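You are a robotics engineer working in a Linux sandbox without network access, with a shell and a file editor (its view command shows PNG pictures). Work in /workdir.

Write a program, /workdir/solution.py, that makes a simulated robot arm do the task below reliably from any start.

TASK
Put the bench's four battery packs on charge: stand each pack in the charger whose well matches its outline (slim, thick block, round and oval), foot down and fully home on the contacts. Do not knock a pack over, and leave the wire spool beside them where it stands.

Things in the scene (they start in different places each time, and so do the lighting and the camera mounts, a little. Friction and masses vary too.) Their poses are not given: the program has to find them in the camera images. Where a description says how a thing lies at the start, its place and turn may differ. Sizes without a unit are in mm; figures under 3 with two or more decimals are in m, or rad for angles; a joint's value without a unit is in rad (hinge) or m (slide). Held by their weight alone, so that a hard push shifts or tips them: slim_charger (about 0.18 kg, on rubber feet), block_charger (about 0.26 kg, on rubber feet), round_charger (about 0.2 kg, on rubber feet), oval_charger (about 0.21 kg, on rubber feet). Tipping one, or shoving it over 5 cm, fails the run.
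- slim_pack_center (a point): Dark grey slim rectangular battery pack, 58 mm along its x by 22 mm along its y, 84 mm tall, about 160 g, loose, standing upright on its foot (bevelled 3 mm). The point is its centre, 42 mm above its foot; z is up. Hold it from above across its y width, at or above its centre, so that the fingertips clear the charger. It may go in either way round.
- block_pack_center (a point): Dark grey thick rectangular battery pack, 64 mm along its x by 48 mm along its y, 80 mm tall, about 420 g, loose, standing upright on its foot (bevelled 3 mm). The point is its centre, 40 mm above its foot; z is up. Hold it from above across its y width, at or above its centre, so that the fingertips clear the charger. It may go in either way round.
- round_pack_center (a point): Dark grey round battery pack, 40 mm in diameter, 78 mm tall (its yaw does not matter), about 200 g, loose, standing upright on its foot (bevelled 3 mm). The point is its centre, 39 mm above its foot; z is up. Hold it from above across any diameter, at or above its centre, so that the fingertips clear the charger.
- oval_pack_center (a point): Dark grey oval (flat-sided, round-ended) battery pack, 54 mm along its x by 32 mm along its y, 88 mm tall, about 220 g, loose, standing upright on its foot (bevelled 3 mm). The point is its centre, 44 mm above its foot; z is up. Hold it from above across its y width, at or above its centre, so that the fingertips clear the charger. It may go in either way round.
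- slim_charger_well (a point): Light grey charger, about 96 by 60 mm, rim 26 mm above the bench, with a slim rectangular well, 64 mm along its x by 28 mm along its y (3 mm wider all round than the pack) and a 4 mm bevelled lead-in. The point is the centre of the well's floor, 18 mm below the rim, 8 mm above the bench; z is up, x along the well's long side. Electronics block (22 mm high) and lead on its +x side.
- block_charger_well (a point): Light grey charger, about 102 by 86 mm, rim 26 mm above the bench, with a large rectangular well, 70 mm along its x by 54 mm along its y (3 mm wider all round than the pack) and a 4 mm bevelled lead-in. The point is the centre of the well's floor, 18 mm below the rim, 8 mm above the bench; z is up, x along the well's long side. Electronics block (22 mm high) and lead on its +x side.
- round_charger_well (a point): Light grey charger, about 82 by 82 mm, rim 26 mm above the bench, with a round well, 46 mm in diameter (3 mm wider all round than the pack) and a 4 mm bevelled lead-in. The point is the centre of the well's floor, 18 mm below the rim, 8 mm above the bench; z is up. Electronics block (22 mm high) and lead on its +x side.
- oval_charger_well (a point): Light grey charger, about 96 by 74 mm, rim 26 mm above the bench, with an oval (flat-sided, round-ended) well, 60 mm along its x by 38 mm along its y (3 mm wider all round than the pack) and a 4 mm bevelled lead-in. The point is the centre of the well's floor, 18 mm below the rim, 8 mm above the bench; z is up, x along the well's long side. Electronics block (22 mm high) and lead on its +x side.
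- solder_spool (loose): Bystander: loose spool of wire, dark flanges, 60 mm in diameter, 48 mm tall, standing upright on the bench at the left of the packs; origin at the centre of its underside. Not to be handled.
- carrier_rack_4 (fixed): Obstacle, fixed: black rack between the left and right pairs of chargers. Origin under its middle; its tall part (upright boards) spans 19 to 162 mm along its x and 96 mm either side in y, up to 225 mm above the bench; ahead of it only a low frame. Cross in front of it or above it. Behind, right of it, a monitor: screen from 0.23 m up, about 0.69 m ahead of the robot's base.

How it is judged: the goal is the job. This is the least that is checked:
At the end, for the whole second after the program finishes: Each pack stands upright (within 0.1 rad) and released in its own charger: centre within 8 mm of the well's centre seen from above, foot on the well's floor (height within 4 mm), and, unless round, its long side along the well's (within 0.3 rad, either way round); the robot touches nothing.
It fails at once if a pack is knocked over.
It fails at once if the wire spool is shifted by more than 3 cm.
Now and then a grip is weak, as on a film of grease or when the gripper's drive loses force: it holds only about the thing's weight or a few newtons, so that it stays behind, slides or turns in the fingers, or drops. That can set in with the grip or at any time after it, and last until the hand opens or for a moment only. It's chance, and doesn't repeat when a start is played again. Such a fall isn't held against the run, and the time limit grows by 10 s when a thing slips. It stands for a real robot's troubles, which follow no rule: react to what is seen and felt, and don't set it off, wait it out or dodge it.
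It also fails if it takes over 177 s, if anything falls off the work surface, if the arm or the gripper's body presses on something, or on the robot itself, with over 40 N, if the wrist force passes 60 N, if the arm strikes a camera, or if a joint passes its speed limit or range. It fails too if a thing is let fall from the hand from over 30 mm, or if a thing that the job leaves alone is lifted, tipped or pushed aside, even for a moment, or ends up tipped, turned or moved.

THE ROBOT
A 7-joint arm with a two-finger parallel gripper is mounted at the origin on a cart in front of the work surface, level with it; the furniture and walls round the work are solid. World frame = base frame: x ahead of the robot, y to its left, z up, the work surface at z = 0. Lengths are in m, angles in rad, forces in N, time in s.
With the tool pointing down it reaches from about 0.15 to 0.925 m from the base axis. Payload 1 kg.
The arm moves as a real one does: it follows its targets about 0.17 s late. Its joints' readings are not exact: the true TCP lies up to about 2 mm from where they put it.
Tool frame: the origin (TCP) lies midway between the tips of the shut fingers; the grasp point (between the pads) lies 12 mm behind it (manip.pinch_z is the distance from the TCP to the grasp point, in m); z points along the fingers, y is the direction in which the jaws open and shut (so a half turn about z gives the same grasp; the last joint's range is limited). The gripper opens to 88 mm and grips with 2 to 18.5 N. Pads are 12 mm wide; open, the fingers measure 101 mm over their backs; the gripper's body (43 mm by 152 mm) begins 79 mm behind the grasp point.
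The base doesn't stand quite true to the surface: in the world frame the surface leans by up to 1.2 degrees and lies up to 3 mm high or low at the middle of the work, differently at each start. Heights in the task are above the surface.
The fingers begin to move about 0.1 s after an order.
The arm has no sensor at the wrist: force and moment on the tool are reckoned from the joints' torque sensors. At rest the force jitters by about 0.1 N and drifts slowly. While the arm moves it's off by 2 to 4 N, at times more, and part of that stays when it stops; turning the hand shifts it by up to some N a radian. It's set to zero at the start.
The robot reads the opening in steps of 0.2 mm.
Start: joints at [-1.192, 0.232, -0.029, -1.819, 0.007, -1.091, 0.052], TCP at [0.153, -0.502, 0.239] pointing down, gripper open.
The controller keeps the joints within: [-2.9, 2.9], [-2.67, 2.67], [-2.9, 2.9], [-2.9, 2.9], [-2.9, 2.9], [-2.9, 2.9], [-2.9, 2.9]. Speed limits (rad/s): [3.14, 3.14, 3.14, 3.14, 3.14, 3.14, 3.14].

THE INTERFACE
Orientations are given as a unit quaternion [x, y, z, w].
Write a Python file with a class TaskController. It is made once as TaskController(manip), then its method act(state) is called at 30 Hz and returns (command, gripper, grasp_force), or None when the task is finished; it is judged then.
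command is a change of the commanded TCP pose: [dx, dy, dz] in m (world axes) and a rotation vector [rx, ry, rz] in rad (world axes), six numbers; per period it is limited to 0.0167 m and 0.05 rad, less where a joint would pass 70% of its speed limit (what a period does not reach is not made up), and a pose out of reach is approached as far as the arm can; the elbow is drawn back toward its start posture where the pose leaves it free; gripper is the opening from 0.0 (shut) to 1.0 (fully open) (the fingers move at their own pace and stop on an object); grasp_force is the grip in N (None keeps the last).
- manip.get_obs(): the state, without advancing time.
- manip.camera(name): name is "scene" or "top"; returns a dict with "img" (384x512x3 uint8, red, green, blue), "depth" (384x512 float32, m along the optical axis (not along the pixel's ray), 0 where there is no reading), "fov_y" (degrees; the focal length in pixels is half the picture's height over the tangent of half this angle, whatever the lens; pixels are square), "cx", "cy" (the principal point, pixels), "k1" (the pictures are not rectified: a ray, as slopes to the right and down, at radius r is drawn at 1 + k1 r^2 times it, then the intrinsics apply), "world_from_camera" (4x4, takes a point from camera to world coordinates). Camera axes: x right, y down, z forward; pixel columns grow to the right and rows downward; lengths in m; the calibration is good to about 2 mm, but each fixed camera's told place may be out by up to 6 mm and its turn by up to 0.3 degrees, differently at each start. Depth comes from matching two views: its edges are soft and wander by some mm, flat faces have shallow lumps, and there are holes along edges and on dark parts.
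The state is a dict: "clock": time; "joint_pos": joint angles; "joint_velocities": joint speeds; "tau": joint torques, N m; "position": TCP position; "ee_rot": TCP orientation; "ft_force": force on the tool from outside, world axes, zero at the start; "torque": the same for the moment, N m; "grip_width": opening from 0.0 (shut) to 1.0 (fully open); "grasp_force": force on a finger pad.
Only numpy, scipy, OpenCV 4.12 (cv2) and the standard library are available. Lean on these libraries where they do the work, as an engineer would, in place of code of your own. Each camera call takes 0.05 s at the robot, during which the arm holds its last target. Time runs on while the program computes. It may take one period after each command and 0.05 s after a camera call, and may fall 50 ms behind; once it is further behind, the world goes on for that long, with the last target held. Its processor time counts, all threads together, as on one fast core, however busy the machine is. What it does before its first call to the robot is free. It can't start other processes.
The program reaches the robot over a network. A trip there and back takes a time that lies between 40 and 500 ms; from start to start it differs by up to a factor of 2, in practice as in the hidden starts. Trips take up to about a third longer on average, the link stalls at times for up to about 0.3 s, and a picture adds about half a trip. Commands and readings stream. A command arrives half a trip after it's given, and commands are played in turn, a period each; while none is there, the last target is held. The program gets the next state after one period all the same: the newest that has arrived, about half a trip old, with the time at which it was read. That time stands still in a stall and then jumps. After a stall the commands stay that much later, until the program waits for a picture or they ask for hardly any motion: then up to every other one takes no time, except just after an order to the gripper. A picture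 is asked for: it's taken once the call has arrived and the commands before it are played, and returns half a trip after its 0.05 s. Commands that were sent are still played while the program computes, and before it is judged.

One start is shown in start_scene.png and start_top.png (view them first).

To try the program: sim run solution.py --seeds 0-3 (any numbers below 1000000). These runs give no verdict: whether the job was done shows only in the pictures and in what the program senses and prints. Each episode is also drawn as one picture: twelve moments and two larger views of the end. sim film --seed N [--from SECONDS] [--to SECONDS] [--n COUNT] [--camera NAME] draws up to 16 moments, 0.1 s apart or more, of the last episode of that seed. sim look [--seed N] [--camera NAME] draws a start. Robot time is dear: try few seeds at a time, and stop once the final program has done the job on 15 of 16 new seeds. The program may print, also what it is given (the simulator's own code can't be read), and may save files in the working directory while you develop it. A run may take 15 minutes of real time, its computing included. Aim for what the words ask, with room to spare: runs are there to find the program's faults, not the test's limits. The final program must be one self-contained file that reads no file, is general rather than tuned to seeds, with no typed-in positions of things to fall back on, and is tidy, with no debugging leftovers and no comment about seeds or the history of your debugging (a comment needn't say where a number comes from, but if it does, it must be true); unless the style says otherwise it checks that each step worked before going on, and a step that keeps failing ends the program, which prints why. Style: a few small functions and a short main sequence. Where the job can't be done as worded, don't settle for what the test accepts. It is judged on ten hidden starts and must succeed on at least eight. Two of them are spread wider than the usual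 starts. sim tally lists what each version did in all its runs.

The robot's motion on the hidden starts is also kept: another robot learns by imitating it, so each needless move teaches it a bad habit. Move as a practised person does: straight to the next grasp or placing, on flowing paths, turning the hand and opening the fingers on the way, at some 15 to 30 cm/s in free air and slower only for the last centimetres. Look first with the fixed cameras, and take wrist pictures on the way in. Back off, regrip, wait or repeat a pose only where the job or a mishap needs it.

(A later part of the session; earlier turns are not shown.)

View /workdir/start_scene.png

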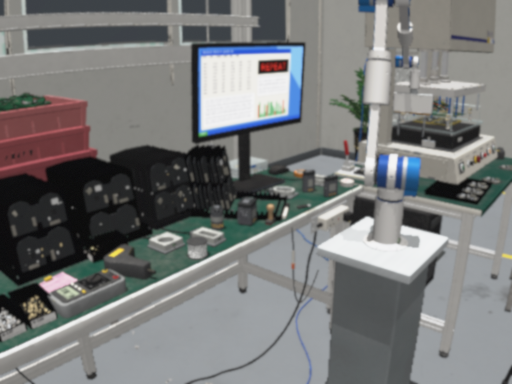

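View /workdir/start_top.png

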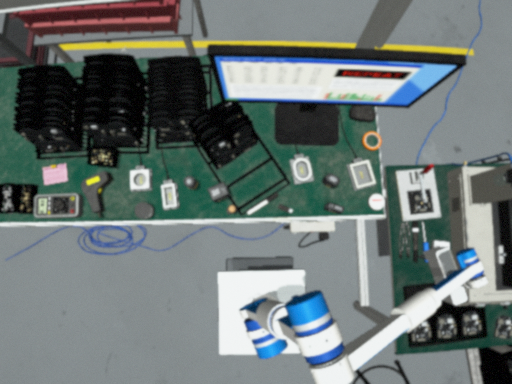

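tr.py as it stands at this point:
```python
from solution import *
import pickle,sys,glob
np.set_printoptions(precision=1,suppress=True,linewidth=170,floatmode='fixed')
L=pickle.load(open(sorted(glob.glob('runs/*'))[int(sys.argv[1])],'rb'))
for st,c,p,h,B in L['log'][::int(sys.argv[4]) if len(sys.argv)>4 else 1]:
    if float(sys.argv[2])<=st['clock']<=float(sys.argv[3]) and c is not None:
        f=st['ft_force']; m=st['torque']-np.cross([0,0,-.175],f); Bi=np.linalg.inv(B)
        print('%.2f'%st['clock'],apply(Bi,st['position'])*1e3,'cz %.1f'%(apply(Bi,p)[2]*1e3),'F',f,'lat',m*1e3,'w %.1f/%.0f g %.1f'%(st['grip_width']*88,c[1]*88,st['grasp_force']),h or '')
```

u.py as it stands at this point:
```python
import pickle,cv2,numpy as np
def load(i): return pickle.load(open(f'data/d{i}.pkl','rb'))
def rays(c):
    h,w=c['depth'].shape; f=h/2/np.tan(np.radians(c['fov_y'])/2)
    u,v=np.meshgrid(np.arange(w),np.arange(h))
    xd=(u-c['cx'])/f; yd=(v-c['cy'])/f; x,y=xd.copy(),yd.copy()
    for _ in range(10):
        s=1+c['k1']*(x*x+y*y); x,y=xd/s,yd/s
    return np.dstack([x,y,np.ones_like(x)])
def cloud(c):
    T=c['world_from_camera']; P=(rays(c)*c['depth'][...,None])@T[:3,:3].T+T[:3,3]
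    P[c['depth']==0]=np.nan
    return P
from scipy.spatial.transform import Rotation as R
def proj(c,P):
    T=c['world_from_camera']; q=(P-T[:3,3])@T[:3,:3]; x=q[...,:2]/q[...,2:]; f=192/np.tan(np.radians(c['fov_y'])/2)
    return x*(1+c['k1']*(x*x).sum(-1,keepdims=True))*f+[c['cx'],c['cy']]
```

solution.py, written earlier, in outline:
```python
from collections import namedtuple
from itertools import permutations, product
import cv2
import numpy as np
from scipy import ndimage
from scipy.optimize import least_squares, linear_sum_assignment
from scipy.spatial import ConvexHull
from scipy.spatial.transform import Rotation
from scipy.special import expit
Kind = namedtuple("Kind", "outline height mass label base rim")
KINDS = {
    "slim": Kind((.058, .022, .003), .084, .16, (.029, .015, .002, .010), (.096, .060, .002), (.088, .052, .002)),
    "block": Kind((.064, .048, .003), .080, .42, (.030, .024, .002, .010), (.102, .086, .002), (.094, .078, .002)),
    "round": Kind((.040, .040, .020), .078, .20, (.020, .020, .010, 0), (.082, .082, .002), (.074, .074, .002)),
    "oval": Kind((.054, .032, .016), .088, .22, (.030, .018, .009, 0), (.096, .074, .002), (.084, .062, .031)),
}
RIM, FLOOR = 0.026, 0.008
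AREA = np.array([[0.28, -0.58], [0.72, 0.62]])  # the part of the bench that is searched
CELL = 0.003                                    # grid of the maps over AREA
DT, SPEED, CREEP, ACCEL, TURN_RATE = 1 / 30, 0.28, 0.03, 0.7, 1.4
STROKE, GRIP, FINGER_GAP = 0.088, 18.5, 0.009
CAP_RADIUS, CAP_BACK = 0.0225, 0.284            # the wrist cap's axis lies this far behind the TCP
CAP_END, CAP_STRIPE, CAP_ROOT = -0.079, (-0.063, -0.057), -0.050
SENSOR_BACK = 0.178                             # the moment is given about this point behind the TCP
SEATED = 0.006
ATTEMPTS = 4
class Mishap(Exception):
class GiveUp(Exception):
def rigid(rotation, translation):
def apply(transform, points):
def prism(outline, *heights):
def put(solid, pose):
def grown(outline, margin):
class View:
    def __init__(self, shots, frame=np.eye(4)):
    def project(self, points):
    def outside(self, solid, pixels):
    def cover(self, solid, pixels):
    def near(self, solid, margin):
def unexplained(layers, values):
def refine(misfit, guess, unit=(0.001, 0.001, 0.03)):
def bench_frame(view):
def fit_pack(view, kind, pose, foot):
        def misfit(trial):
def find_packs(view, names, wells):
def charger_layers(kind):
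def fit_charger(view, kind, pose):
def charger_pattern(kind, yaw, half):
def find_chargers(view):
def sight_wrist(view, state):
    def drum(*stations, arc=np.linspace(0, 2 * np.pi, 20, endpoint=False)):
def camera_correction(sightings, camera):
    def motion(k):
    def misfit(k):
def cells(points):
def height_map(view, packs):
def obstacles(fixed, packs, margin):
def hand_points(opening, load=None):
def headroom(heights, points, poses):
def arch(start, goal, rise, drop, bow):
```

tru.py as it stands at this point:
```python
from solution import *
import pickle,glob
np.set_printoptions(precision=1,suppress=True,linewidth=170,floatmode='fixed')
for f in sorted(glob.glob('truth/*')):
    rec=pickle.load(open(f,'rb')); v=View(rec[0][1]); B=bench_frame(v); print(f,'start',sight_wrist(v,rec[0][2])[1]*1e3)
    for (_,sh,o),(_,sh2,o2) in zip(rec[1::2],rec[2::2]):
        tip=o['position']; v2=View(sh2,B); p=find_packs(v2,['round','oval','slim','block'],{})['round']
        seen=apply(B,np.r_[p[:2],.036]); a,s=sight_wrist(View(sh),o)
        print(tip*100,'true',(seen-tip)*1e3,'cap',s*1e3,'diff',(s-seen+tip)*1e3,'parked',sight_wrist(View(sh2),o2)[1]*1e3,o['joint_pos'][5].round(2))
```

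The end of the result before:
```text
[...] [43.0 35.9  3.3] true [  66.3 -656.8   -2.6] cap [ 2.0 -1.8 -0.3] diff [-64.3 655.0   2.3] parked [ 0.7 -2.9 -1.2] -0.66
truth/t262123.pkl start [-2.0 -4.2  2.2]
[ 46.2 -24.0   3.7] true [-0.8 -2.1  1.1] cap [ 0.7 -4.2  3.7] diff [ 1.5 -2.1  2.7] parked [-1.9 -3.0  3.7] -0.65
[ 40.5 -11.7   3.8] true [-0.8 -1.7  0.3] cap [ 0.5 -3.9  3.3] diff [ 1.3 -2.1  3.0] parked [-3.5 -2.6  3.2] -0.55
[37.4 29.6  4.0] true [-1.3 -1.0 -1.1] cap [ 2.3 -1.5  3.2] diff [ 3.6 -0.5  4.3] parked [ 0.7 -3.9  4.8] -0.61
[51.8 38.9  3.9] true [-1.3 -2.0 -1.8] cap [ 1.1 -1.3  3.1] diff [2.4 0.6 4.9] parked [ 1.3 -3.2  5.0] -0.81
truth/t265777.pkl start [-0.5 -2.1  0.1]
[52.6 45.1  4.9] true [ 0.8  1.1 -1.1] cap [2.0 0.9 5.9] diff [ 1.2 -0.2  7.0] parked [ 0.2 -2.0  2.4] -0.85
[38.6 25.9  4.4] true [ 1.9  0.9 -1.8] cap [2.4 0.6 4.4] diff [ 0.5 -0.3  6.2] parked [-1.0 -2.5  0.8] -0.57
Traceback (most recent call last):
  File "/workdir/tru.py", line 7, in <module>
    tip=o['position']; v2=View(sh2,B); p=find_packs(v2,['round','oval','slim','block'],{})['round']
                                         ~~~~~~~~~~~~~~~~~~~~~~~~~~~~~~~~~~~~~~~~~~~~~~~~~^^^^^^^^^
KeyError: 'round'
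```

```bash
cd /workdir; python3 - <<'E'
s=open('tru.py').read()
s=s.replace("['round','oval','slim','block'],{})['round']","['round','oval','slim','block'],{}).get('round',np.zeros(3))")
s+='''
ims=[]
for f in sorted(glob.glob('truth/*')):
    rec=pickle.load(open(f,'rb')); ims.append(np.vstack([r[1][0]['img'][120:235,100:400,::-1] for r in rec[2::2]]))
cv2.imwrite('a.png',cv2.resize(np.hstack(ims),None,fx=1.6,fy=1.6,interpolation=cv2.INTER_CUBIC))
'''
open('tru.py','w').write(s)
E
python3 tru.py | tail -11; sim tally | tail -20
```

View /workdir/a.png

```text
[51.8 38.9  3.9] true [-1.3 -2.0 -1.8] cap [ 1.1 -1.3  3.1] diff [2.4 0.6 4.9] parked [ 1.3 -3.2  5.0] -0.81
truth/t265777.pkl start [-0.5 -2.1  0.1]
[52.6 45.1  4.9] true [ 0.8  1.1 -1.1] cap [2.0 0.9 5.9] diff [ 1.2 -0.2  7.0] parked [ 0.2 -2.0  2.4] -0.85
[38.6 25.9  4.4] true [ 1.9  0.9 -1.8] cap [2.4 0.6 4.4] diff [ 0.5 -0.3  6.2] parked [-1.0 -2.5  0.8] -0.57
[ 37.8 -12.2   3.8] true [-378.1  121.4   -6.4] cap [ 1.8 -2.3  2.8] diff [ 379.9 -123.7    9.1] parked [-4.1 -0.6  2.4] -0.52
[ 49.7 -30.1   3.7] true [-497.9  300.6   -4.8] cap [ 3.9 -3.4  2.5] diff [ 501.9 -304.0    7.4] parked [ 0.3 -2.3  1.3] -0.72
truth/t281195.pkl start [-0.6 -2.9  3.6]
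[ 45.9 -30.3   3.7] true [ 2.5 -2.0  2.9] cap [ 2.2 -3.9  5.3] diff [-0.3 -1.8  2.4] parked [-0.3 -3.4  4.2] -0.7
[ 37.4 -10.8   3.9] true [-373.5  107.8    7.9] cap [ 2.9 -3.3  4.1] diff [ 376.3 -111.1   -3.8] parked [-4.2 -2.0  3.2] -0.53
[38.8 24.3  4.1] true [-388.0 -243.0    6.3] cap [ 1.4 -0.6  4.1] diff [389.4 242.4  -2.2] parked [-1.4 -3.2  1.8] -0.6
[43.3 39.3  4.1] true [-432.5 -393.0    5.8] cap [ 0.5 -0.3  2.7] diff [433.0 392.8  -3.2] parked [-0.5 -2.6  3.2] -0.74
version 1, dump.py: 8 runs, on seeds 0-7; peak wrist force 0 N, highest fall 0 mm, largest shift of a thing to be left alone 0 mm
version 2, probe.py: 1 runs, on seeds 0; peak wrist force 0 N, highest fall 0 mm, largest shift of a thing to be left alone 0 mm
version 3, dev.py: 2 runs, on seeds 0-1; peak wrist force 37 N, highest fall 0 mm, largest shift of a thing to be left alone 0 mm
version 4, dev.py: 6 runs, on seeds 2-7; peak wrist force 42 N, highest fall 3 mm, largest shift of a thing to be left alone 0 mm
version 5, dev2.py: 4 runs, on seeds 3,6-8; peak wrist force 38 N, highest fall 1 mm, largest shift of a thing to be left alone 0 mm
The program as it stands hasn't run.
```

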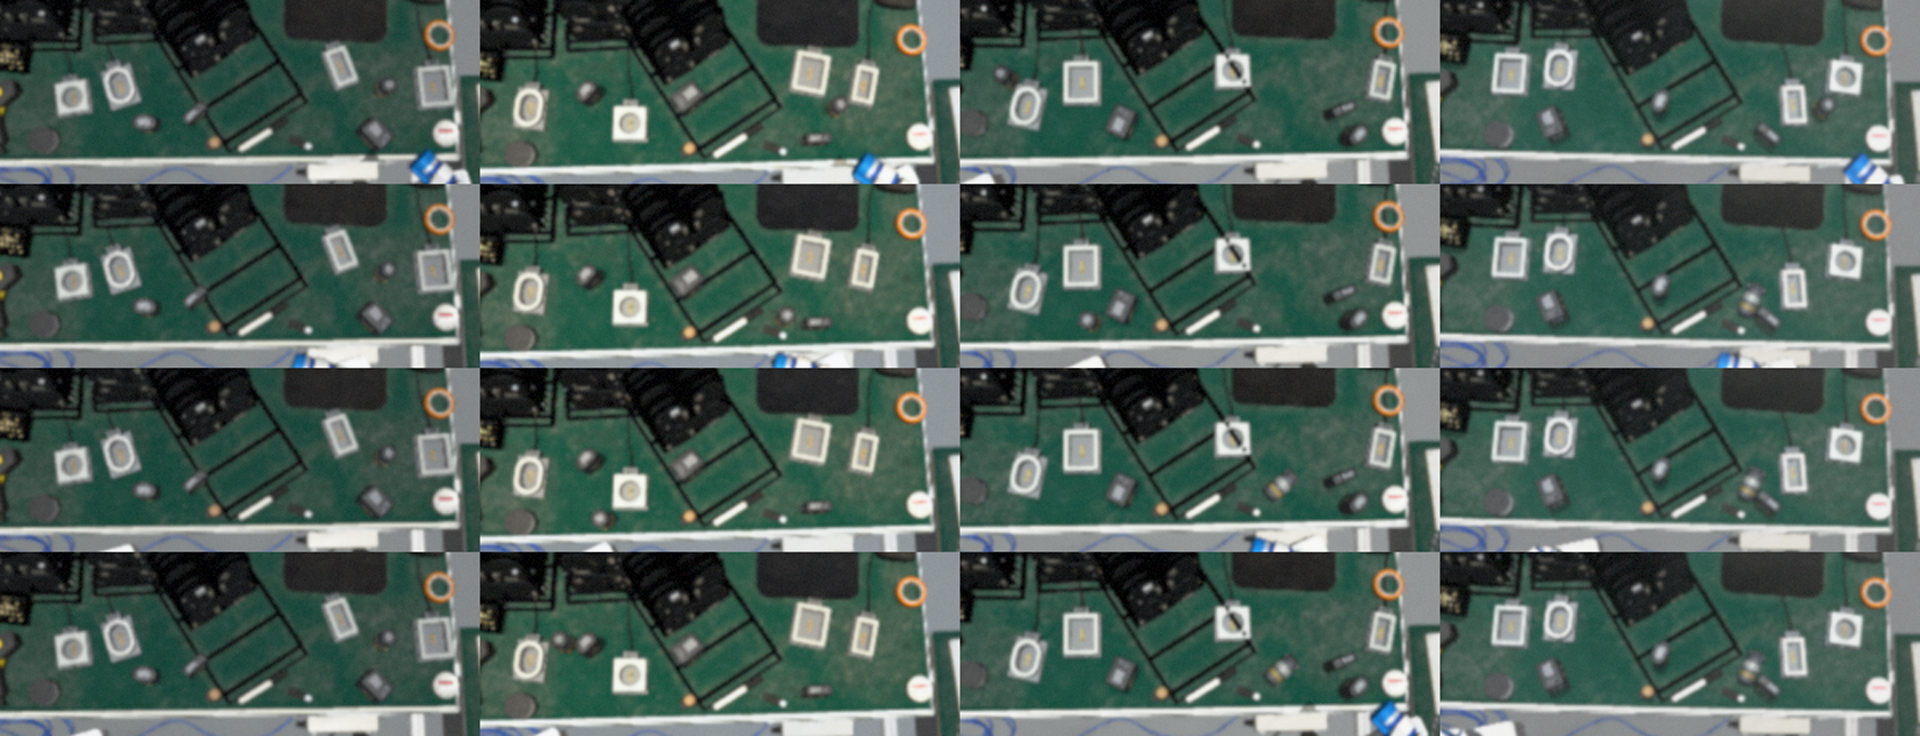

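```bash
cd /workdir; cat > v3.py <<'E'
from solution import *
import pickle,glob
ims=[]
for f in sorted(glob.glob('truth/*'))[1:]:
    rec=pickle.load(open(f,'rb')); row=[]
    for _,sh,o in rec:
        v=View(sh); s=sight_wrist(v,o)[1]
        W=rigid(Rotation.from_quat(o["ee_rot"]) * Rotation.from_rotvec([0, 0, -o["joint_pos"][6]]),o["position"])
        # rectify on the plane through the cap axis
        x,y=np.meshgrid(np.arange(-105,105)*4e-4,np.arange(-95,20,.4)*1e-3)
        im=cv2.remap(v.img,v.project(apply(W,np.dstack([x,y,x*0-.284]))+s).astype('f4'),None,cv2.INTER_CUBIC).clip(0,255).astype('u1')[...,::-1].copy()
        drum=lambda *ys:apply(W,np.array([[.0225*np.sin(a),y,-.0225*np.cos(a)-.284] for y in ys for a in np.linspace(0,6.28,30)]))+s
        cam=apply(np.linalg.inv(W),v.pose[:3,3]-s)
        for S in(drum(-.079,-.05),drum(-.079),drum(-.06)):
            q=apply(np.linalg.inv(W),S-s); q=cam+(q-cam)*((-.284-cam[2])/(q[:,2:]-cam[2]))
            cv2.polylines(im,[cv2.convexHull(np.int32((q[:,:2]/4e-4+[105,95/.4])*16))],True,(0,255,255),1,cv2.LINE_AA,4)
        cv2.putText(im,'%.2f %.2f'%tuple(o['position'][:2]),(0,280),0,.5,(0,0,255),2)
        row.append(im)
    ims.append(np.hstack(row))
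cv2.imwrite('a.png',np.vstack(ims))
E
python3 v3.py
```

View /workdir/a.png

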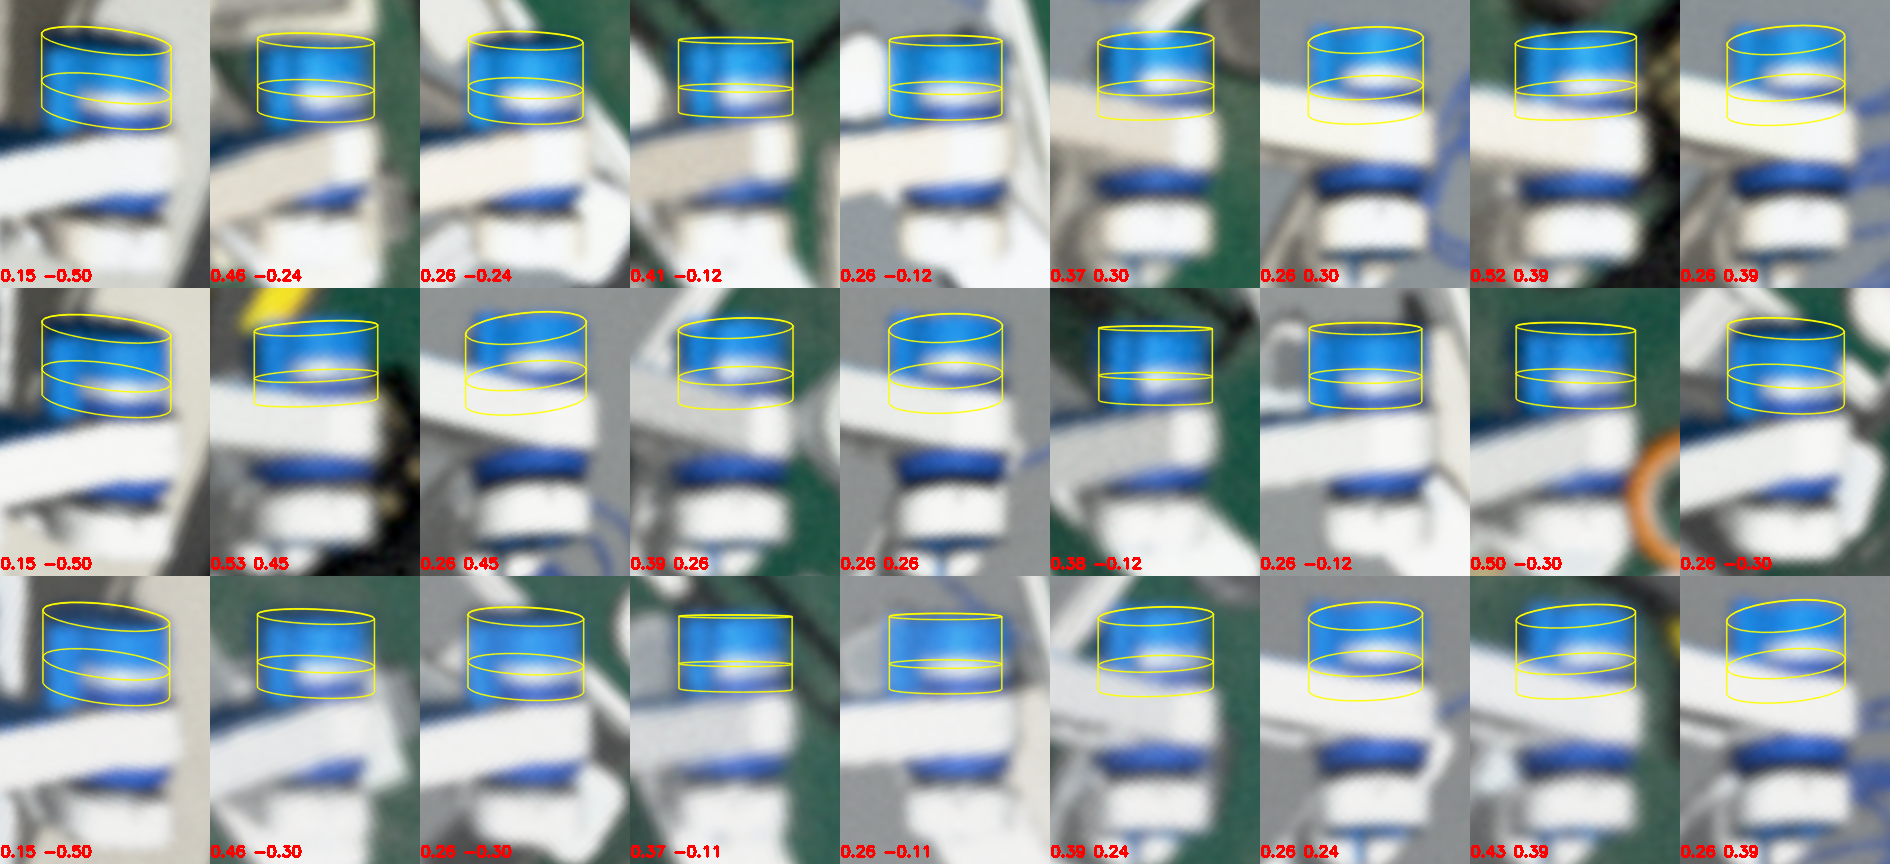

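```bash
cd /workdir; cat > cap2.py <<'E'
from solution import *
import pickle,glob,sys
from multiprocessing import Pool
np.set_printoptions(precision=1,suppress=True,linewidth=170,floatmode='fixed')
class Crop(View):
    pass
def sight(view,state,G,shading=True):
    r,tl,tw,s0,s1,sa,yend=G[:7]*1e-3
    q6,q7=state['joint_pos'][5:]
    wrist=rigid(Rotation.from_quat(state["ee_rot"])*Rotation.from_rotvec([0,0,-q7]),state["position"])@rigid(Rotation.from_rotvec([0,-q6,0]),[0,0,-.2875])
    def drum(*st,arc=np.linspace(0,2*np.pi,20,endpoint=False),tail=()):
        ring=[(r*np.sin(a),-r*np.cos(a)) for a in arc]+list(tail)
        return apply(wrist,np.array([[x,y,z] for y in st for x,z in ring]))
    tail=[(-tw,-tl),(tw,-tl)]
    cap,end=drum(-.05,yend,tail=tail),drum(yend,tail=tail)
    layers=[cap]+[drum(s0,s1,arc=np.linspace(a,a+.7,3)) for a in (sa*100,sa*100+.7)]
    if (view.pose[:3,3]-end.mean(0))@wrist[:3,1]<0: layers.append(end)
    blue=view.img@[-.5,-.5,1]
    _,at=view.near(cap,8)
    core=(blue[at]>.7*blue[at].max())&view.valid[at]
    shift=np.median(view.points[at][core],axis=0)-drum(-.069,arc=[-q6])[0]
    outward=view.project(end.mean(0))-view.project(cap.mean(0))
    for _ in range(2):
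        pixels,at=view.near(cap+shift,3)
        free=(pixels-view.project(drum(-.058,arc=[-q6])[0]+shift))@outward>0
        pixels,tint=pixels[free],blue[at][free]/blue[at].max()
        side=(pixels-pixels.mean(0))@[outward[1],-outward[0]]/50
        def mis(xy):
            c=[view.cover(s+np.r_[xy,shift[2]],pixels) for s in layers]
            return unexplained([np.ones(len(pixels))]+c+([c[0]*side] if shading else []),tint)
        shift[:2],cost=refine(mis,shift[:2],.001)
    _,at=view.near(cap+shift,-3)
    x,_,z=apply(np.linalg.inv(wrist),view.points[at][view.valid[at]]-shift).T
    ray=view.pose[:3,3]-cap.mean(0)
    shift+=ray/np.linalg.norm(ray)*np.median(np.hypot(x,z)-r)
    return drum(-.065).mean(0),shift,cost,wrist,len(pixels)
def load():
    D=[]
    for f in sorted(glob.glob('runs/*'))[:7]:
        L=pickle.load(open(f,'rb')); key=f.split('_')[1][:-4]
        D+=[(key,c,o,None) for _,c,o in L['shots'][1:]]
    for f in sorted(glob.glob('truth/*')):
        rec=pickle.load(open(f,'rb')); B=bench_frame(View(rec[0][1])); key=f[7:-4]
        for i,(t,sh,o) in enumerate(rec):
            tr=None
            if t=='hand':
                p=find_packs(View(rec[i+1][1],B),list(KINDS),{}).get('round')
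                if p is not None:
                    tr=apply(B,np.r_[p[:2],.036])-o['position']
                    if np.linalg.norm(tr)>.02: tr=None
            D.append((key,sh[-1],o,tr))
    return [(k,View([c]),o,t) for k,c,o,t in D]
D=load()
def one(a): return sight(D[a[0]][1],D[a[0]][2],a[1],a[2])
def score(R,show=False):
    res=np.zeros((len(D),3)); TT=[]
    for k in sorted({d[0] for d in D}):
        idx=[i for i,d in enumerate(D) if d[0]==k]
        T=camera_correction([R[i][:2] for i in idx],D[idx[0]][1].pose[:3,3])
        for i in idx:
            res[i]=apply(T,R[i][0]+R[i][1])-R[i][0]
            if D[i][3] is not None: TT.append(np.r_[D[i][2]['position'][:2]*.1,apply(T,D[i][2]['position']+D[i][3])-D[i][2]['position']]*1e3)
    if show:
        P=np.array([d[2]['position'] for d in D])
        for nm,m in(('start',P[:,0]<.2),('parkR',(abs(P[:,0]-.26)<.02)&(P[:,1]<-.2)),('parkM',(abs(P[:,0]-.26)<.02)&(abs(P[:,1])<.2)),('parkL',(abs(P[:,0]-.26)<.02)&(P[:,1]>.2)),('R',(P[:,0]>.3)&(P[:,1]<-.2)),('M',(P[:,0]>.3)&(abs(P[:,1])<.2)),('L',(P[:,0]>.3)&(P[:,1]>.2))):
            print(nm,m.sum(),res[m].mean(0)*1e3,res[m].std(0)*1e3)
        print(np.array(TT))
    return res.std(0)*1e3
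if __name__=='__main__':
  with Pool(4) as pool:
    G=np.array([22,24,10,-63,-57,4,-79.])
    F=lambda G,st=5:np.mean([r[2] for r in pool.map(one,[(i,G,True) for i in range(0,len(D),st)])])*1e3
    best=F(G)
    for step in(2,2,1,1,.5):
        for j in range(6):
            for sg in(1,-1):
                H=G.copy();H[j]+=sg*step*(.5,1,2,.5,.5,.6)[j]; c=F(H)
                if c<best: best,G=c,H;break
        print(G,best)
    for sh in(True,False):
        R=pool.map(one,[(i,G,sh) for i in range(len(D))]); print(sh,score(R,True))
    print('old',score([sight_wrist(d[1],d[2]) for d in D],True))
E
OMP_NUM_THREADS=1 OPENBLAS_NUM_THREADS=1 python3 cap2.py
```

```text
[ 21.0  22.0  10.0 -63.0 -56.0   2.8 -79.0] 2.1730934301350393
[ 21.0  22.0  10.0 -63.0 -55.0   1.6 -79.0] 2.0800996063655566
[ 20.5  23.0  10.0 -63.5 -54.5   1.6 -79.0] 1.9758124486836606
[ 20.5  24.0  10.0 -63.0 -54.0   1.6 -79.0] 1.9598678188297698
[ 20.2  24.0  10.0 -63.0 -54.0   1.6 -79.0] 1.9426758925125307
start 11 [-0.2  0.4 -0.2] [0.4 0.4 0.6]
parkR 6 [-0.1 -0.2  0.0] [0.3 0.5 0.3]
parkM 8 [-1.4 -0.1 -0.0] [0.7 0.6 0.4]
parkL 12 [ 0.2 -0.6 -0.3] [0.5 0.4 0.9]
R 25 [ 0.3 -0.1  0.1] [0.5 0.4 1.2]
M 15 [-0.0  0.2 -0.6] [0.5 0.3 2.0]
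L 31 [0.2 0.2 0.4] [0.5 0.7 1.2]
[[ 49.5 -29.3   0.6   0.5   1.2]
 [ 46.2 -24.0   0.4   0.5  -1.3]
 [ 40.5 -11.7  -0.0   0.7  -2.3]
 [ 37.4  29.6  -2.0   1.4  -4.2]
 [ 51.8  38.9  -2.3   0.9  -5.0]
 [ 52.6  45.1  -1.0   1.2  -4.7]
 [ 38.6  25.9  -0.1   1.2  -4.3]
 [ 45.9 -30.3   1.1   0.7  -0.5]]
True [0.7 0.6 1.2]
start 11 [-0.3  0.6 -0.2] [0.4 0.4 0.6]
parkR 6 [-0.2 -0.2  0.1] [0.3 0.5 0.3]
parkM 8 [-1.5 -0.0 -0.0] [0.6 0.6 0.4]
parkL 12 [ 0.2 -0.8 -0.2] [0.5 0.4 0.9]
R 25 [ 0.3 -0.2  0.1] [0.5 0.4 1.2]
M 15 [ 0.0  0.1 -0.7] [0.5 0.4 1.9]
L 31 [0.2 0.2 0.4] [0.5 0.7 1.2]
[[ 49.5 -29.3   0.1   0.8   1.3]
 [ 46.2 -24.0   0.1   0.8  -1.1]
 [ 40.5 -11.7  -0.3   0.9  -2.1]
 [ 37.4  29.6  -2.2   1.3  -3.9]
 [ 51.8  38.9  -2.5   0.8  -4.7]
 [ 52.6  45.1  -1.3   1.1  -4.6]
 [ 38.6  25.9  -0.4   1.2  -4.1]
 [ 45.9 -30.3   0.7   0.9  -0.4]]
False [0.7 0.7 1.2]
start 11 [-0.3  1.2 -0.1] [0.5 0.6 0.6]
parkR 6 [-0.6  0.1 -0.0] [0.6 0.7 0.3]
parkM 8 [-3.1  0.7 -0.0] [1.0 0.7 0.4]
parkL 12 [-0.1 -1.6 -0.0] [0.7 0.3 0.8]
R 25 [ 0.6 -0.6  0.0] [0.8 0.4 1.2]
M 15 [ 0.5  0.1 -0.9] [0.7 0.7 1.7]
L 31 [0.3 0.4 0.6] [0.8 0.8 1.1]
[[ 49.5 -29.3  -0.7   1.8   0.2]
 [ 46.2 -24.0  -0.4   1.5  -2.2]
 [ 40.5 -11.7  -0.7   1.5  -3.0]
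 [ 37.4  29.6  -2.4   1.4  -5.0]
 [ 51.8  38.9  -2.9   0.6  -5.9]
 [ 52.6  45.1  -2.7   0.4  -5.8]
 [ 38.6  25.9  -1.4   1.0  -5.1]
 [ 45.9 -30.3  -0.5   1.9  -1.5]]
old [1.2 1.0 1.2]
```

```bash
cd /workdir; python3 tr.py 2 15.1 17.2 1 | cut -c1-130; echo; python3 tr.py 3 16.0 17.8 1| cut -c1-130; python3 - <<'E'
from solution import *
import pickle
from u import load
np.set_printoptions(precision=3,suppress=True)
ims=[]
for i in range(4):
    d=load(i); sh=[d['top',k] for k in range(2)]; B=bench_frame(View(sh)); v=View(sh,B); H=height_map(v,{})
    im=cv2.resize(cv2.applyColorMap(np.uint8(np.clip(H*1000,0,255)),cv2.COLORMAP_TURBO)[::-1,::-1][:110,80:240],None,fx=5,fy=5,interpolation=0); ims.append(im)
cv2.imwrite('a.png',np.vstack([np.hstack(ims[:2]),np.hstack(ims[2:])]))
E
```

View /workdir/a.png

View /workdir/pics/part_0_5.png

```text
15.12 [488.5 431.4  73.4] cz 58.3 F [-0.9 -1.4 -3.4] lat [156.7 -45.2 -68.9] w 39.4/0 g 18.5 round
15.16 [488.6 431.6  71.4] cz 57.3 F [-0.8 -0.9 -2.9] lat [102.0 -56.8 -48.9] w 39.4/0 g 18.5 round
15.18 [488.7 431.8  70.4] cz 56.3 F [-0.7 -0.9 -2.8] lat [ 90.3 -49.1 -47.6] w 39.4/0 g 18.5 round
15.21 [488.8 431.9  69.6] cz 55.3 F [-1.2 -0.9 -2.4] lat [ 100.6 -110.3  -51.6] w 39.4/0 g 18.5 round
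15.26 [488.9 432.1  68.0] cz 54.3 F [-0.9 -0.4 -2.2] lat [ 32.1 -88.9 -35.5] w 39.4/0 g 18.5 round
15.28 [488.9 432.2  67.2] cz 53.3 F [-1.0 -0.5 -2.4] lat [ 58.8 -95.7 -40.2] w 39.4/0 g 18.5 round
15.32 [488.9 432.3  65.9] cz 52.4 F [-1.0 -0.5 -2.4] lat [ 52.6 -86.2 -36.8] w 39.4/0 g 18.5 round
15.36 [488.8 432.3  64.8] cz 51.6 F [-0.9 -0.6 -2.4] lat [ 71.1 -74.1 -41.6] w 39.4/0 g 18.5 round
15.39 [488.8 432.3  63.8] cz 50.9 F [-0.8 -0.8 -2.3] lat [ 80.2 -75.1 -42.8] w 39.4/0 g 18.5 round
15.43 [488.7 432.3  62.7] cz 50.2 F [-0.7 -1.0 -2.6] lat [109.2 -53.6 -40.9] w 39.4/0 g 18.5 round
15.45 [488.7 432.3  61.9] cz 49.6 F [-0.7 -1.3 -2.9] lat [141.3 -32.7 -65.4] w 39.4/0 g 18.5 round
15.49 [488.7 432.3  60.5] cz 49.1 F [-0.6 -0.9 -3.3] lat [104.7  -7.4 -40.8] w 39.4/0 g 18.5 round
15.53 [488.7 432.2  59.5] cz 48.6 F [-0.4 -1.2 -2.4] lat [ 82.7 -22.5 -43.5] w 39.4/0 g 18.5 round
15.56 [489.0 432.0  58.6] cz 48.2 F [-0.2 -2.0 -1.3] lat [118.1 -12.4 -57.2] w 39.4/0 g 18.5 round
15.59 [489.3 431.7  57.8] cz 47.8 F [-0.5 -2.0 -0.5] lat [ 74.1 -83.9 -42.3] w 39.4/0 g 18.5 round
15.62 [489.7 431.4  57.0] cz 57.0 F [-0.1 -2.0  0.8] lat [ 17.3 -26.1 -12.3] w 39.4/0 g 18.5 round
15.65 [490.0 431.2  56.4] cz 57.0 F [-0.1 -2.3  1.7] lat [ -0.5 -24.4 -22.9] w 39.4/0 g 18.5 round
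15.69 [490.2 431.0  55.3] cz 57.0 F [ 0.7 -1.5 -2.0] lat [ -8.3  28.9 -13.9] w 39.4/0 g 18.5 round
15.72 [489.9 431.1  54.0] cz 57.0 F [ 1.4 -1.5 -2.0] lat [ 42.2  66.4 -22.8] w 39.4/0 g 18.5 round
15.76 [489.5 431.2  52.8] cz 57.0 F [ 1.7 -1.3 -2.3] lat [ 27.4 113.5 -15.5] w 39.4/0 g 18.5 round
15.79 [489.1 431.4  51.8] cz 57.0 F [ 1.5 -1.5 -1.8] lat [ 49.4  54.4 -33.6] w 39.4/0 g 18.5 round
15.81 [489.0 431.5  51.4] cz 57.4 F [ 1.4 -1.7 -1.4] lat [ 56.7  31.3 -39.4] w 39.4/0 g 18.5 round
15.86 [488.7 431.7  50.3] cz 58.5 F [ 1.1 -1.7 -1.8] lat [ 52.8  24.9 -40.7] w 39.4/0 g 18.5 round
15.88 [488.6 431.8  49.8] cz 59.7 F [ 0.8 -1.8 -1.6] lat [ 72.7  -5.2 -37.6] w 39.4/0 g 18.5 round
15.93 [488.4 431.8  49.4] cz 60.0 F [ 1.2 -1.7 -2.2] lat [ 87.2 -11.3 -51.2] w 39.4/0 g 18.5 round
15.96 [488.0 431.7  49.6] cz 60.0 F [ 1.3 -0.9 -2.4] lat [ 57.4  19.8 -29.7] w 39.4/0 g 18.5 round
15.99 [487.2 431.4  50.3] cz 60.0 F [ 0.7 -1.6 -3.2] lat [129.7   4.4 -43.5] w 39.4/0 g 18.5 round
16.02 [486.8 431.4  51.3] cz 60.0 F [ 0.4 -1.3 -3.8] lat [101.7  -3.7 -39.4] w 39.4/0 g 18.5 round
16.05 [486.7 431.4  52.2] cz 60.0 F [ 0.3 -1.4 -4.1] lat [118.2   9.6 -37.5] w 39.4/0 g 18.5 round
16.09 [486.8 431.6  53.6] cz 59.0 F [-0.1 -1.4 -4.5] lat [113.7   0.5 -47.5] w 39.4/0 g 18.5 round
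16.12 [487.0 431.8  54.5] cz 58.0 F [-0.5 -1.5 -3.9] lat [122.8 -34.2 -74.1] w 39.4/0 g 18.5 round
16.15 [487.0 431.8  55.1] cz 57.0 F [-0.7 -1.5 -4.0] lat [120.0 -33.9 -65.8] w 39.4/0 g 18.5 round
16.18 [487.1 431.9  55.6] cz 56.0 F [-0.6 -1.4 -3.9] lat [139.0 -28.5 -51.9] w 39.4/0 g 18.5 round
16.21 [487.2 432.0  56.4] cz 55.0 F [-0.8 -1.3 -3.6] lat [133.5 -35.9 -59.0] w 39.4/0 g 18.5 round
16.24 [487.2 432.3  57.3] cz 54.0 F [-1.1 -0.9 -3.3] lat [ 98.5 -64.2 -46.3] w 39.4/0 g 18.5 round
16.28 [487.4 432.5  58.3] cz 53.1 F [-1.1 -0.9 -2.9] lat [ 93.4 -68.8 -45.0] w 39.4/0 g 18.5 round
16.31 [487.6 432.7  58.8] cz 52.2 F [-1.1 -0.9 -3.2] lat [108.9 -63.1 -51.2] w 39.4/0 g 18.5 round
16.34 [488.1 432.9  59.4] cz 51.4 F [-1.1 -1.0 -3.4] lat [112.7 -56.0 -51.0] w 39.4/0 g 18.5 round
16.38 [489.0 433.0  60.1] cz 50.7 F [-1.3 -1.1 -3.3] lat [133.1 -88.2 -71.9] w 39.4/0 g 18.5 round
16.41 [489.7 433.2  60.5] cz 50.0 F [-1.5 -1.1 -3.1] lat [ 118.8 -121.2  -51.3] w 39.4/0 g 18.5 round
16.45 [490.6 433.3  60.9] cz 49.5 F [-1.6 -0.9 -2.6] lat [ 103.6 -155.5  -62.2] w 39.4/0 g 18.5 round
16.49 [491.1 433.3  60.6] cz 49.0 F [-1.7 -1.0 -2.9] lat [ 108.4 -138.2  -66.4] w 39.4/0 g 18.5 round
16.52 [491.3 433.2  60.1] cz 48.5 F [-1.7 -0.8 -2.8] lat [  78.9 -156.2  -53.9] w 39.4/0 g 18.5 round
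16.55 [491.4 433.1  59.2] cz 48.1 F [-1.7 -0.7 -3.3] lat [  85.4 -135.1  -53.1] w 39.4/0 g 18.5 round
16.59 [491.5 433.0  57.9] cz 47.7 F [-1.7 -0.2 -3.5] lat [  47.9 -131.5  -25.4] w 39.4/0 g 18.5 round
16.62 [491.5 433.0  56.9] cz 47.4 F [-2.2 -0.8 -2.0] lat [  40.0 -148.7  -44.4] w 39.4/0 g 18.5 round
16.64 [491.5 432.8  56.4] cz 56.4 F [-2.9 -1.1 -0.2] lat [   4.7 -199.4  -30.1] w 39.4/0 g 18.5 round
16.68 [491.5 432.6  55.1] cz 56.4 F [-3.0 -1.4 -2.9] lat [  20.7 -157.4  -41.6] w 39.4/0 g 18.5 round
16.73 [491.8 432.7  53.9] cz 56.4 F [-2.3 -1.7 -2.4] lat [  74.8 -123.5  -58.6] w 39.4/0 g 18.5 round
16.76 [491.8 432.7  53.0] cz 56.4 F [-3.1 -1.7 -2.5] lat [  52.0 -176.4  -70.7] w 39.4/0 g 18.5 round
16.78 [491.9 432.8  52.4] cz 56.4 F [-3.0 -1.9 -2.4] lat [  75.5 -182.9  -68.3] w 39.4/0 g 18.5 round
16.82 [491.9 432.8  51.6] cz 56.4 F [-2.9 -1.7 -2.7] lat [  74.0 -174.7  -66.8] w 39.4/0 g 18.5 round
16.85 [491.8 432.8  50.9] cz 56.4 F [-2.8 -1.7 -3.0] lat [  70.4 -149.2  -63.3] w 39.4/43 g 18.5 
16.89 [491.8 432.8  50.1] cz 56.4 F [-2.8 -1.5 -2.7] lat [  47.1 -183.1  -56.6] w 39.4/46 g 18.5 
16.93 [491.8 432.8  49.5] cz 56.4 F [-2.6 -1.0 -2.5] lat [ -15.2 -181.6  -24.2] w 39.4/49 g 18.5 
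16.96 [491.6 432.8  49.3] cz 56.4 F [-2.3 -0.5 -3.3] lat [  -0.6 -189.8  -41.3] w 39.4/52 g 18.5 
16.98 [491.5 432.8  49.5] cz 56.4 F [-1.9 -0.2 -3.2] lat [  20.8 -165.9  -43.2] w 39.4/55 g 18.5 
17.02 [490.8 432.4  50.3] cz 56.4 F [-1.5 -0.3 -3.3] lat [  34.3 -113.8  -26.0] w 39.4/58 g 18.5 
17.06 [489.6 434.4  52.7] cz 59.0 F [-1.4 -0.0 -3.4] lat [   9.6 -101.3  -13.1] w 39.4/58 g 18.5 

16.07 [ 515.7 -187.2   65.9] cz 54.8 F [ 2.9 -0.3 -1.0] lat [-25.7 116.2 123.4] w 32.1/0 g 18.2 oval
16.12 [ 515.6 -187.2   64.6] cz 54.3 F [ 3.1  0.1 -1.4] lat [-18.2  99.8 105.7] w 32.1/0 g 18.2 oval
16.16 [ 515.6 -187.2   63.3] cz 53.9 F [ 2.4 -0.3 -1.3] lat [-22.1  84.2 102.8] w 32.1/0 g 18.2 oval
16.18 [ 515.6 -187.2   62.5] cz 53.5 F [ 2.2 -0.1 -1.5] lat [-23.5  72.4  86.3] w 32.1/0 g 18.2 oval
16.22 [ 515.5 -187.2   61.5] cz 53.1 F [ 2.1 -0.1 -1.9] lat [-0.3 67.9 89.7] w 32.1/0 g 18.2 oval
16.25 [ 515.5 -187.2   60.7] cz 52.8 F [ 1.7 -0.5 -2.1] lat [15.2 39.0 82.1] w 32.1/0 g 18.2 oval
16.29 [ 515.5 -187.3   59.8] cz 52.5 F [ 1.9 -0.9 -2.1] lat [ 35.9  27.8 122.7] w 32.1/0 g 18.2 oval
16.32 [ 515.4 -187.3   59.4] cz 52.1 F [ 0.8 -0.8  1.5] lat [ 24.8  20.4 128.1] w 32.1/0 g 18.1 oval
16.36 [ 515.2 -187.5   59.0] cz 59.0 F [-0.8  0.2  5.6] lat [ 48.3 -14.7 146.9] w 32.1/0 g 18.1 oval
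16.38 [ 515.2 -187.5   58.8] cz 59.0 F [-1.6  0.6  7.5] lat [ 65.0 -11.4 156.7] w 32.1/0 g 18.1 oval
16.43 [ 515.1 -187.6   58.5] cz 59.0 F [-2.7  1.2  9.7] lat [ 60.5 -11.8 151.8] w 32.1/0 g 18.1 oval
16.45 [ 515.6 -187.7   57.8] cz 59.0 F [ 2.2 -0.5 -2.1] lat [  4.9 230.1 102.2] w 32.1/0 g 18.2 oval
16.48 [ 515.6 -187.6   57.0] cz 59.0 F [ 2.0 -0.6 -0.2] lat [  8.9 116.2 135.5] w 32.1/0 g 18.2 oval
16.52 [ 515.4 -187.3   55.4] cz 59.0 F [ 3.1 -0.1 -1.5] lat [-17.7  83.0 120.6] w 32.1/0 g 18.2 oval
16.56 [ 515.4 -187.2   54.6] cz 59.4 F [ 2.9  0.1 -1.6] lat [-16.7  79.5 113.6] w 32.1/0 g 18.2 oval
16.58 [ 515.5 -187.1   54.2] cz 60.5 F [ 3.4  0.2 -1.8] lat [ -5.7  95.1 108.5] w 32.1/0 g 18.2 oval
16.62 [ 515.5 -187.1   53.7] cz 61.6 F [ 3.3  0.2 -1.7] lat [-17.8  86.9 122.5] w 32.1/0 g 18.2 oval
16.66 [ 515.5 -187.1   53.3] cz 62.0 F [ 3.4  0.2 -1.9] lat [ -5.3 105.8 118.3] w 32.1/0 g 18.2 oval
16.69 [ 515.4 -187.2   53.4] cz 62.0 F [ 3.4  0.1 -1.3] lat [-13.0 117.5 120.3] w 32.1/0 g 18.2 oval
16.73 [ 515.0 -187.1   53.7] cz 62.0 F [ 3.5  0.1 -2.0] lat [ -1.6 104.4 110.9] w 32.1/0 g 18.2 oval
16.76 [ 514.5 -186.9   54.5] cz 62.0 F [ 3.1  0.1 -2.2] lat [ -3.7  68.4 127.7] w 32.1/0 g 18.2 oval
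16.78 [ 514.4 -186.9   55.1] cz 62.0 F [ 3.3 -0.3 -2.0] lat [ 13.5  79.0 134.5] w 32.1/0 g 18.2 oval
16.82 [ 514.3 -186.9   55.9] cz 61.0 F [ 3.2 -0.3 -2.2] lat [ 25.7  50.1 134.2] w 32.1/0 g 18.2 oval
16.86 [ 514.2 -186.9   56.8] cz 60.0 F [ 3.1 -0.4 -2.3] lat [ 28.4  57.4 136.1] w 32.1/0 g 18.2 oval
16.89 [ 514.3 -187.0   57.3] cz 59.0 F [ 2.7 -0.5 -2.6] lat [ 45.9  24.9 125.6] w 32.1/0 g 18.2 oval
16.93 [ 514.4 -187.0   57.9] cz 58.1 F [ 2.8 -0.5 -2.5] lat [ 27.8  39.9 141.1] w 32.1/0 g 18.2 oval
16.96 [ 514.5 -187.0   58.6] cz 57.3 F [ 2.6 -0.6 -2.4] lat [ 37.0  31.1 117.2] w 32.1/0 g 18.2 oval
16.99 [ 514.6 -187.0   59.4] cz 56.5 F [ 2.3 -0.4 -2.5] lat [ 22.2  38.3 116.8] w 32.1/0 g 18.2 oval
17.02 [ 514.8 -187.1   60.2] cz 55.9 F [ 2.6 -0.1 -2.3] lat [  7.3  29.4 102.3] w 32.1/0 g 18.2 oval
17.06 [ 514.9 -187.3   60.8] cz 55.3 F [ 2.6  0.1 -2.3] lat [14.6 37.4 89.0] w 32.1/0 g 18.2 oval
17.07 [ 514.9 -187.3   61.0] cz 54.8 F [ 2.7  0.2 -2.2] lat [ 6.3 63.9 95.5] w 32.1/0 g 18.2 oval
17.10 [ 514.9 -187.7   61.5] cz 54.3 F [ 2.5  0.2 -2.2] lat [ 0.4 53.2 96.7] w 32.1/0 g 18.2 oval
17.16 [ 514.8 -188.6   62.1] cz 53.9 F [ 2.3 -0.1 -1.9] lat [ 7.3 44.8 83.0] w 32.1/0 g 18.2 oval
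17.19 [ 514.7 -189.0   62.2] cz 53.5 F [ 2.2 -0.3 -1.8] lat [ 8.0 45.3 93.8] w 32.1/0 g 18.2 oval
17.23 [ 514.7 -189.4   62.1] cz 53.1 F [ 2.7 -0.4 -2.0] lat [  9.8  61.9 123.4] w 32.1/0 g 18.2 oval
17.26 [ 514.7 -189.6   61.9] cz 52.8 F [ 2.7 -0.4 -2.0] lat [ 22.5  53.0 111.2] w 32.1/0 g 18.2 oval
17.29 [ 514.6 -189.7   61.5] cz 52.5 F [ 2.6 -0.1 -1.6] lat [ 6.0 66.8 96.4] w 32.1/0 g 18.2 oval
17.32 [ 514.5 -189.7   61.1] cz 52.1 F [ 2.5 -0.0 -1.5] lat [-9.3 68.8 93.9] w 32.1/0 g 18.2 oval
17.34 [ 514.4 -189.7   60.5] cz 51.8 F [ 2.8  0.1 -1.6] lat [-17.0  73.0  99.5] w 32.1/0 g 18.2 oval
17.39 [ 514.2 -189.6   59.3] cz 59.3 F [2.5 0.5 2.8] lat [-94.0  51.0 115.9] w 32.1/0 g 18.2 oval
17.43 [ 514.1 -189.7   58.9] cz 59.3 F [1.6 1.4 5.9] lat [-56.6  35.5 124.7] w 32.1/0 g 18.2 oval
17.46 [ 514.4 -189.5   58.3] cz 59.3 F [ 3.1  0.7 -0.7] lat [ 29.4 158.7 154.9] w 32.1/0 g 18.2 oval
17.49 [ 514.2 -189.3   57.3] cz 59.3 F [ 3.9  0.6 -1.1] lat [ -8.1 123.6 158.6] w 32.1/0 g 18.2 oval
17.52 [ 514.0 -189.2   56.4] cz 59.3 F [ 4.1  0.4 -1.8] lat [-35.3 116.1 142.9] w 32.1/0 g 18.2 oval
17.56 [ 513.6 -189.2   55.3] cz 59.3 F [ 3.7  0.5 -1.5] lat [-29.7 123.3 110.7] w 32.1/0 g 18.2 oval
17.58 [ 513.4 -189.2   54.7] cz 59.3 F [ 3.8  0.6 -1.5] lat [-44.9 101.8 120.5] w 32.1/35 g 18.2 
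17.62 [ 513.2 -189.3   54.0] cz 59.3 F [ 3.7  0.6 -1.4] lat [-27.6 117.6 113.4] w 32.1/37 g 18.2 
17.66 [ 513.2 -189.4   53.5] cz 59.3 F [ 4.0  0.6 -1.2] lat [-37.3 134.7 126.4] w 32.1/40 g 18.2 
17.68 [ 513.2 -189.4   53.3] cz 59.3 F [ 4.2  0.4 -1.5] lat [-33.3 141.4 137.5] w 32.1/42 g 18.2 
17.73 [ 513.1 -189.3   53.3] cz 59.3 F [ 4.2  0.5 -1.4] lat [-19.0 118.2 130.1] w 32.1/45 g 18.2 
17.75 [ 512.7 -189.2   53.5] cz 59.3 F [ 4.4  0.3 -2.0] lat [ -9.5 120.8 140.1] w 32.1/47 g 18.2 
17.77 [ 512.2 -189.1   54.1] cz 59.3 F [ 3.9  0.4 -1.7] lat [ -8.5 113.2 147.1] w 32.1/50 g 18.2 
17.80 [ 511.5 -189.1   54.6] cz 60.4 F [ 4.0  0.5 -1.7] lat [-27.6  95.0 138.1] w 32.1/50 g 18.2
```

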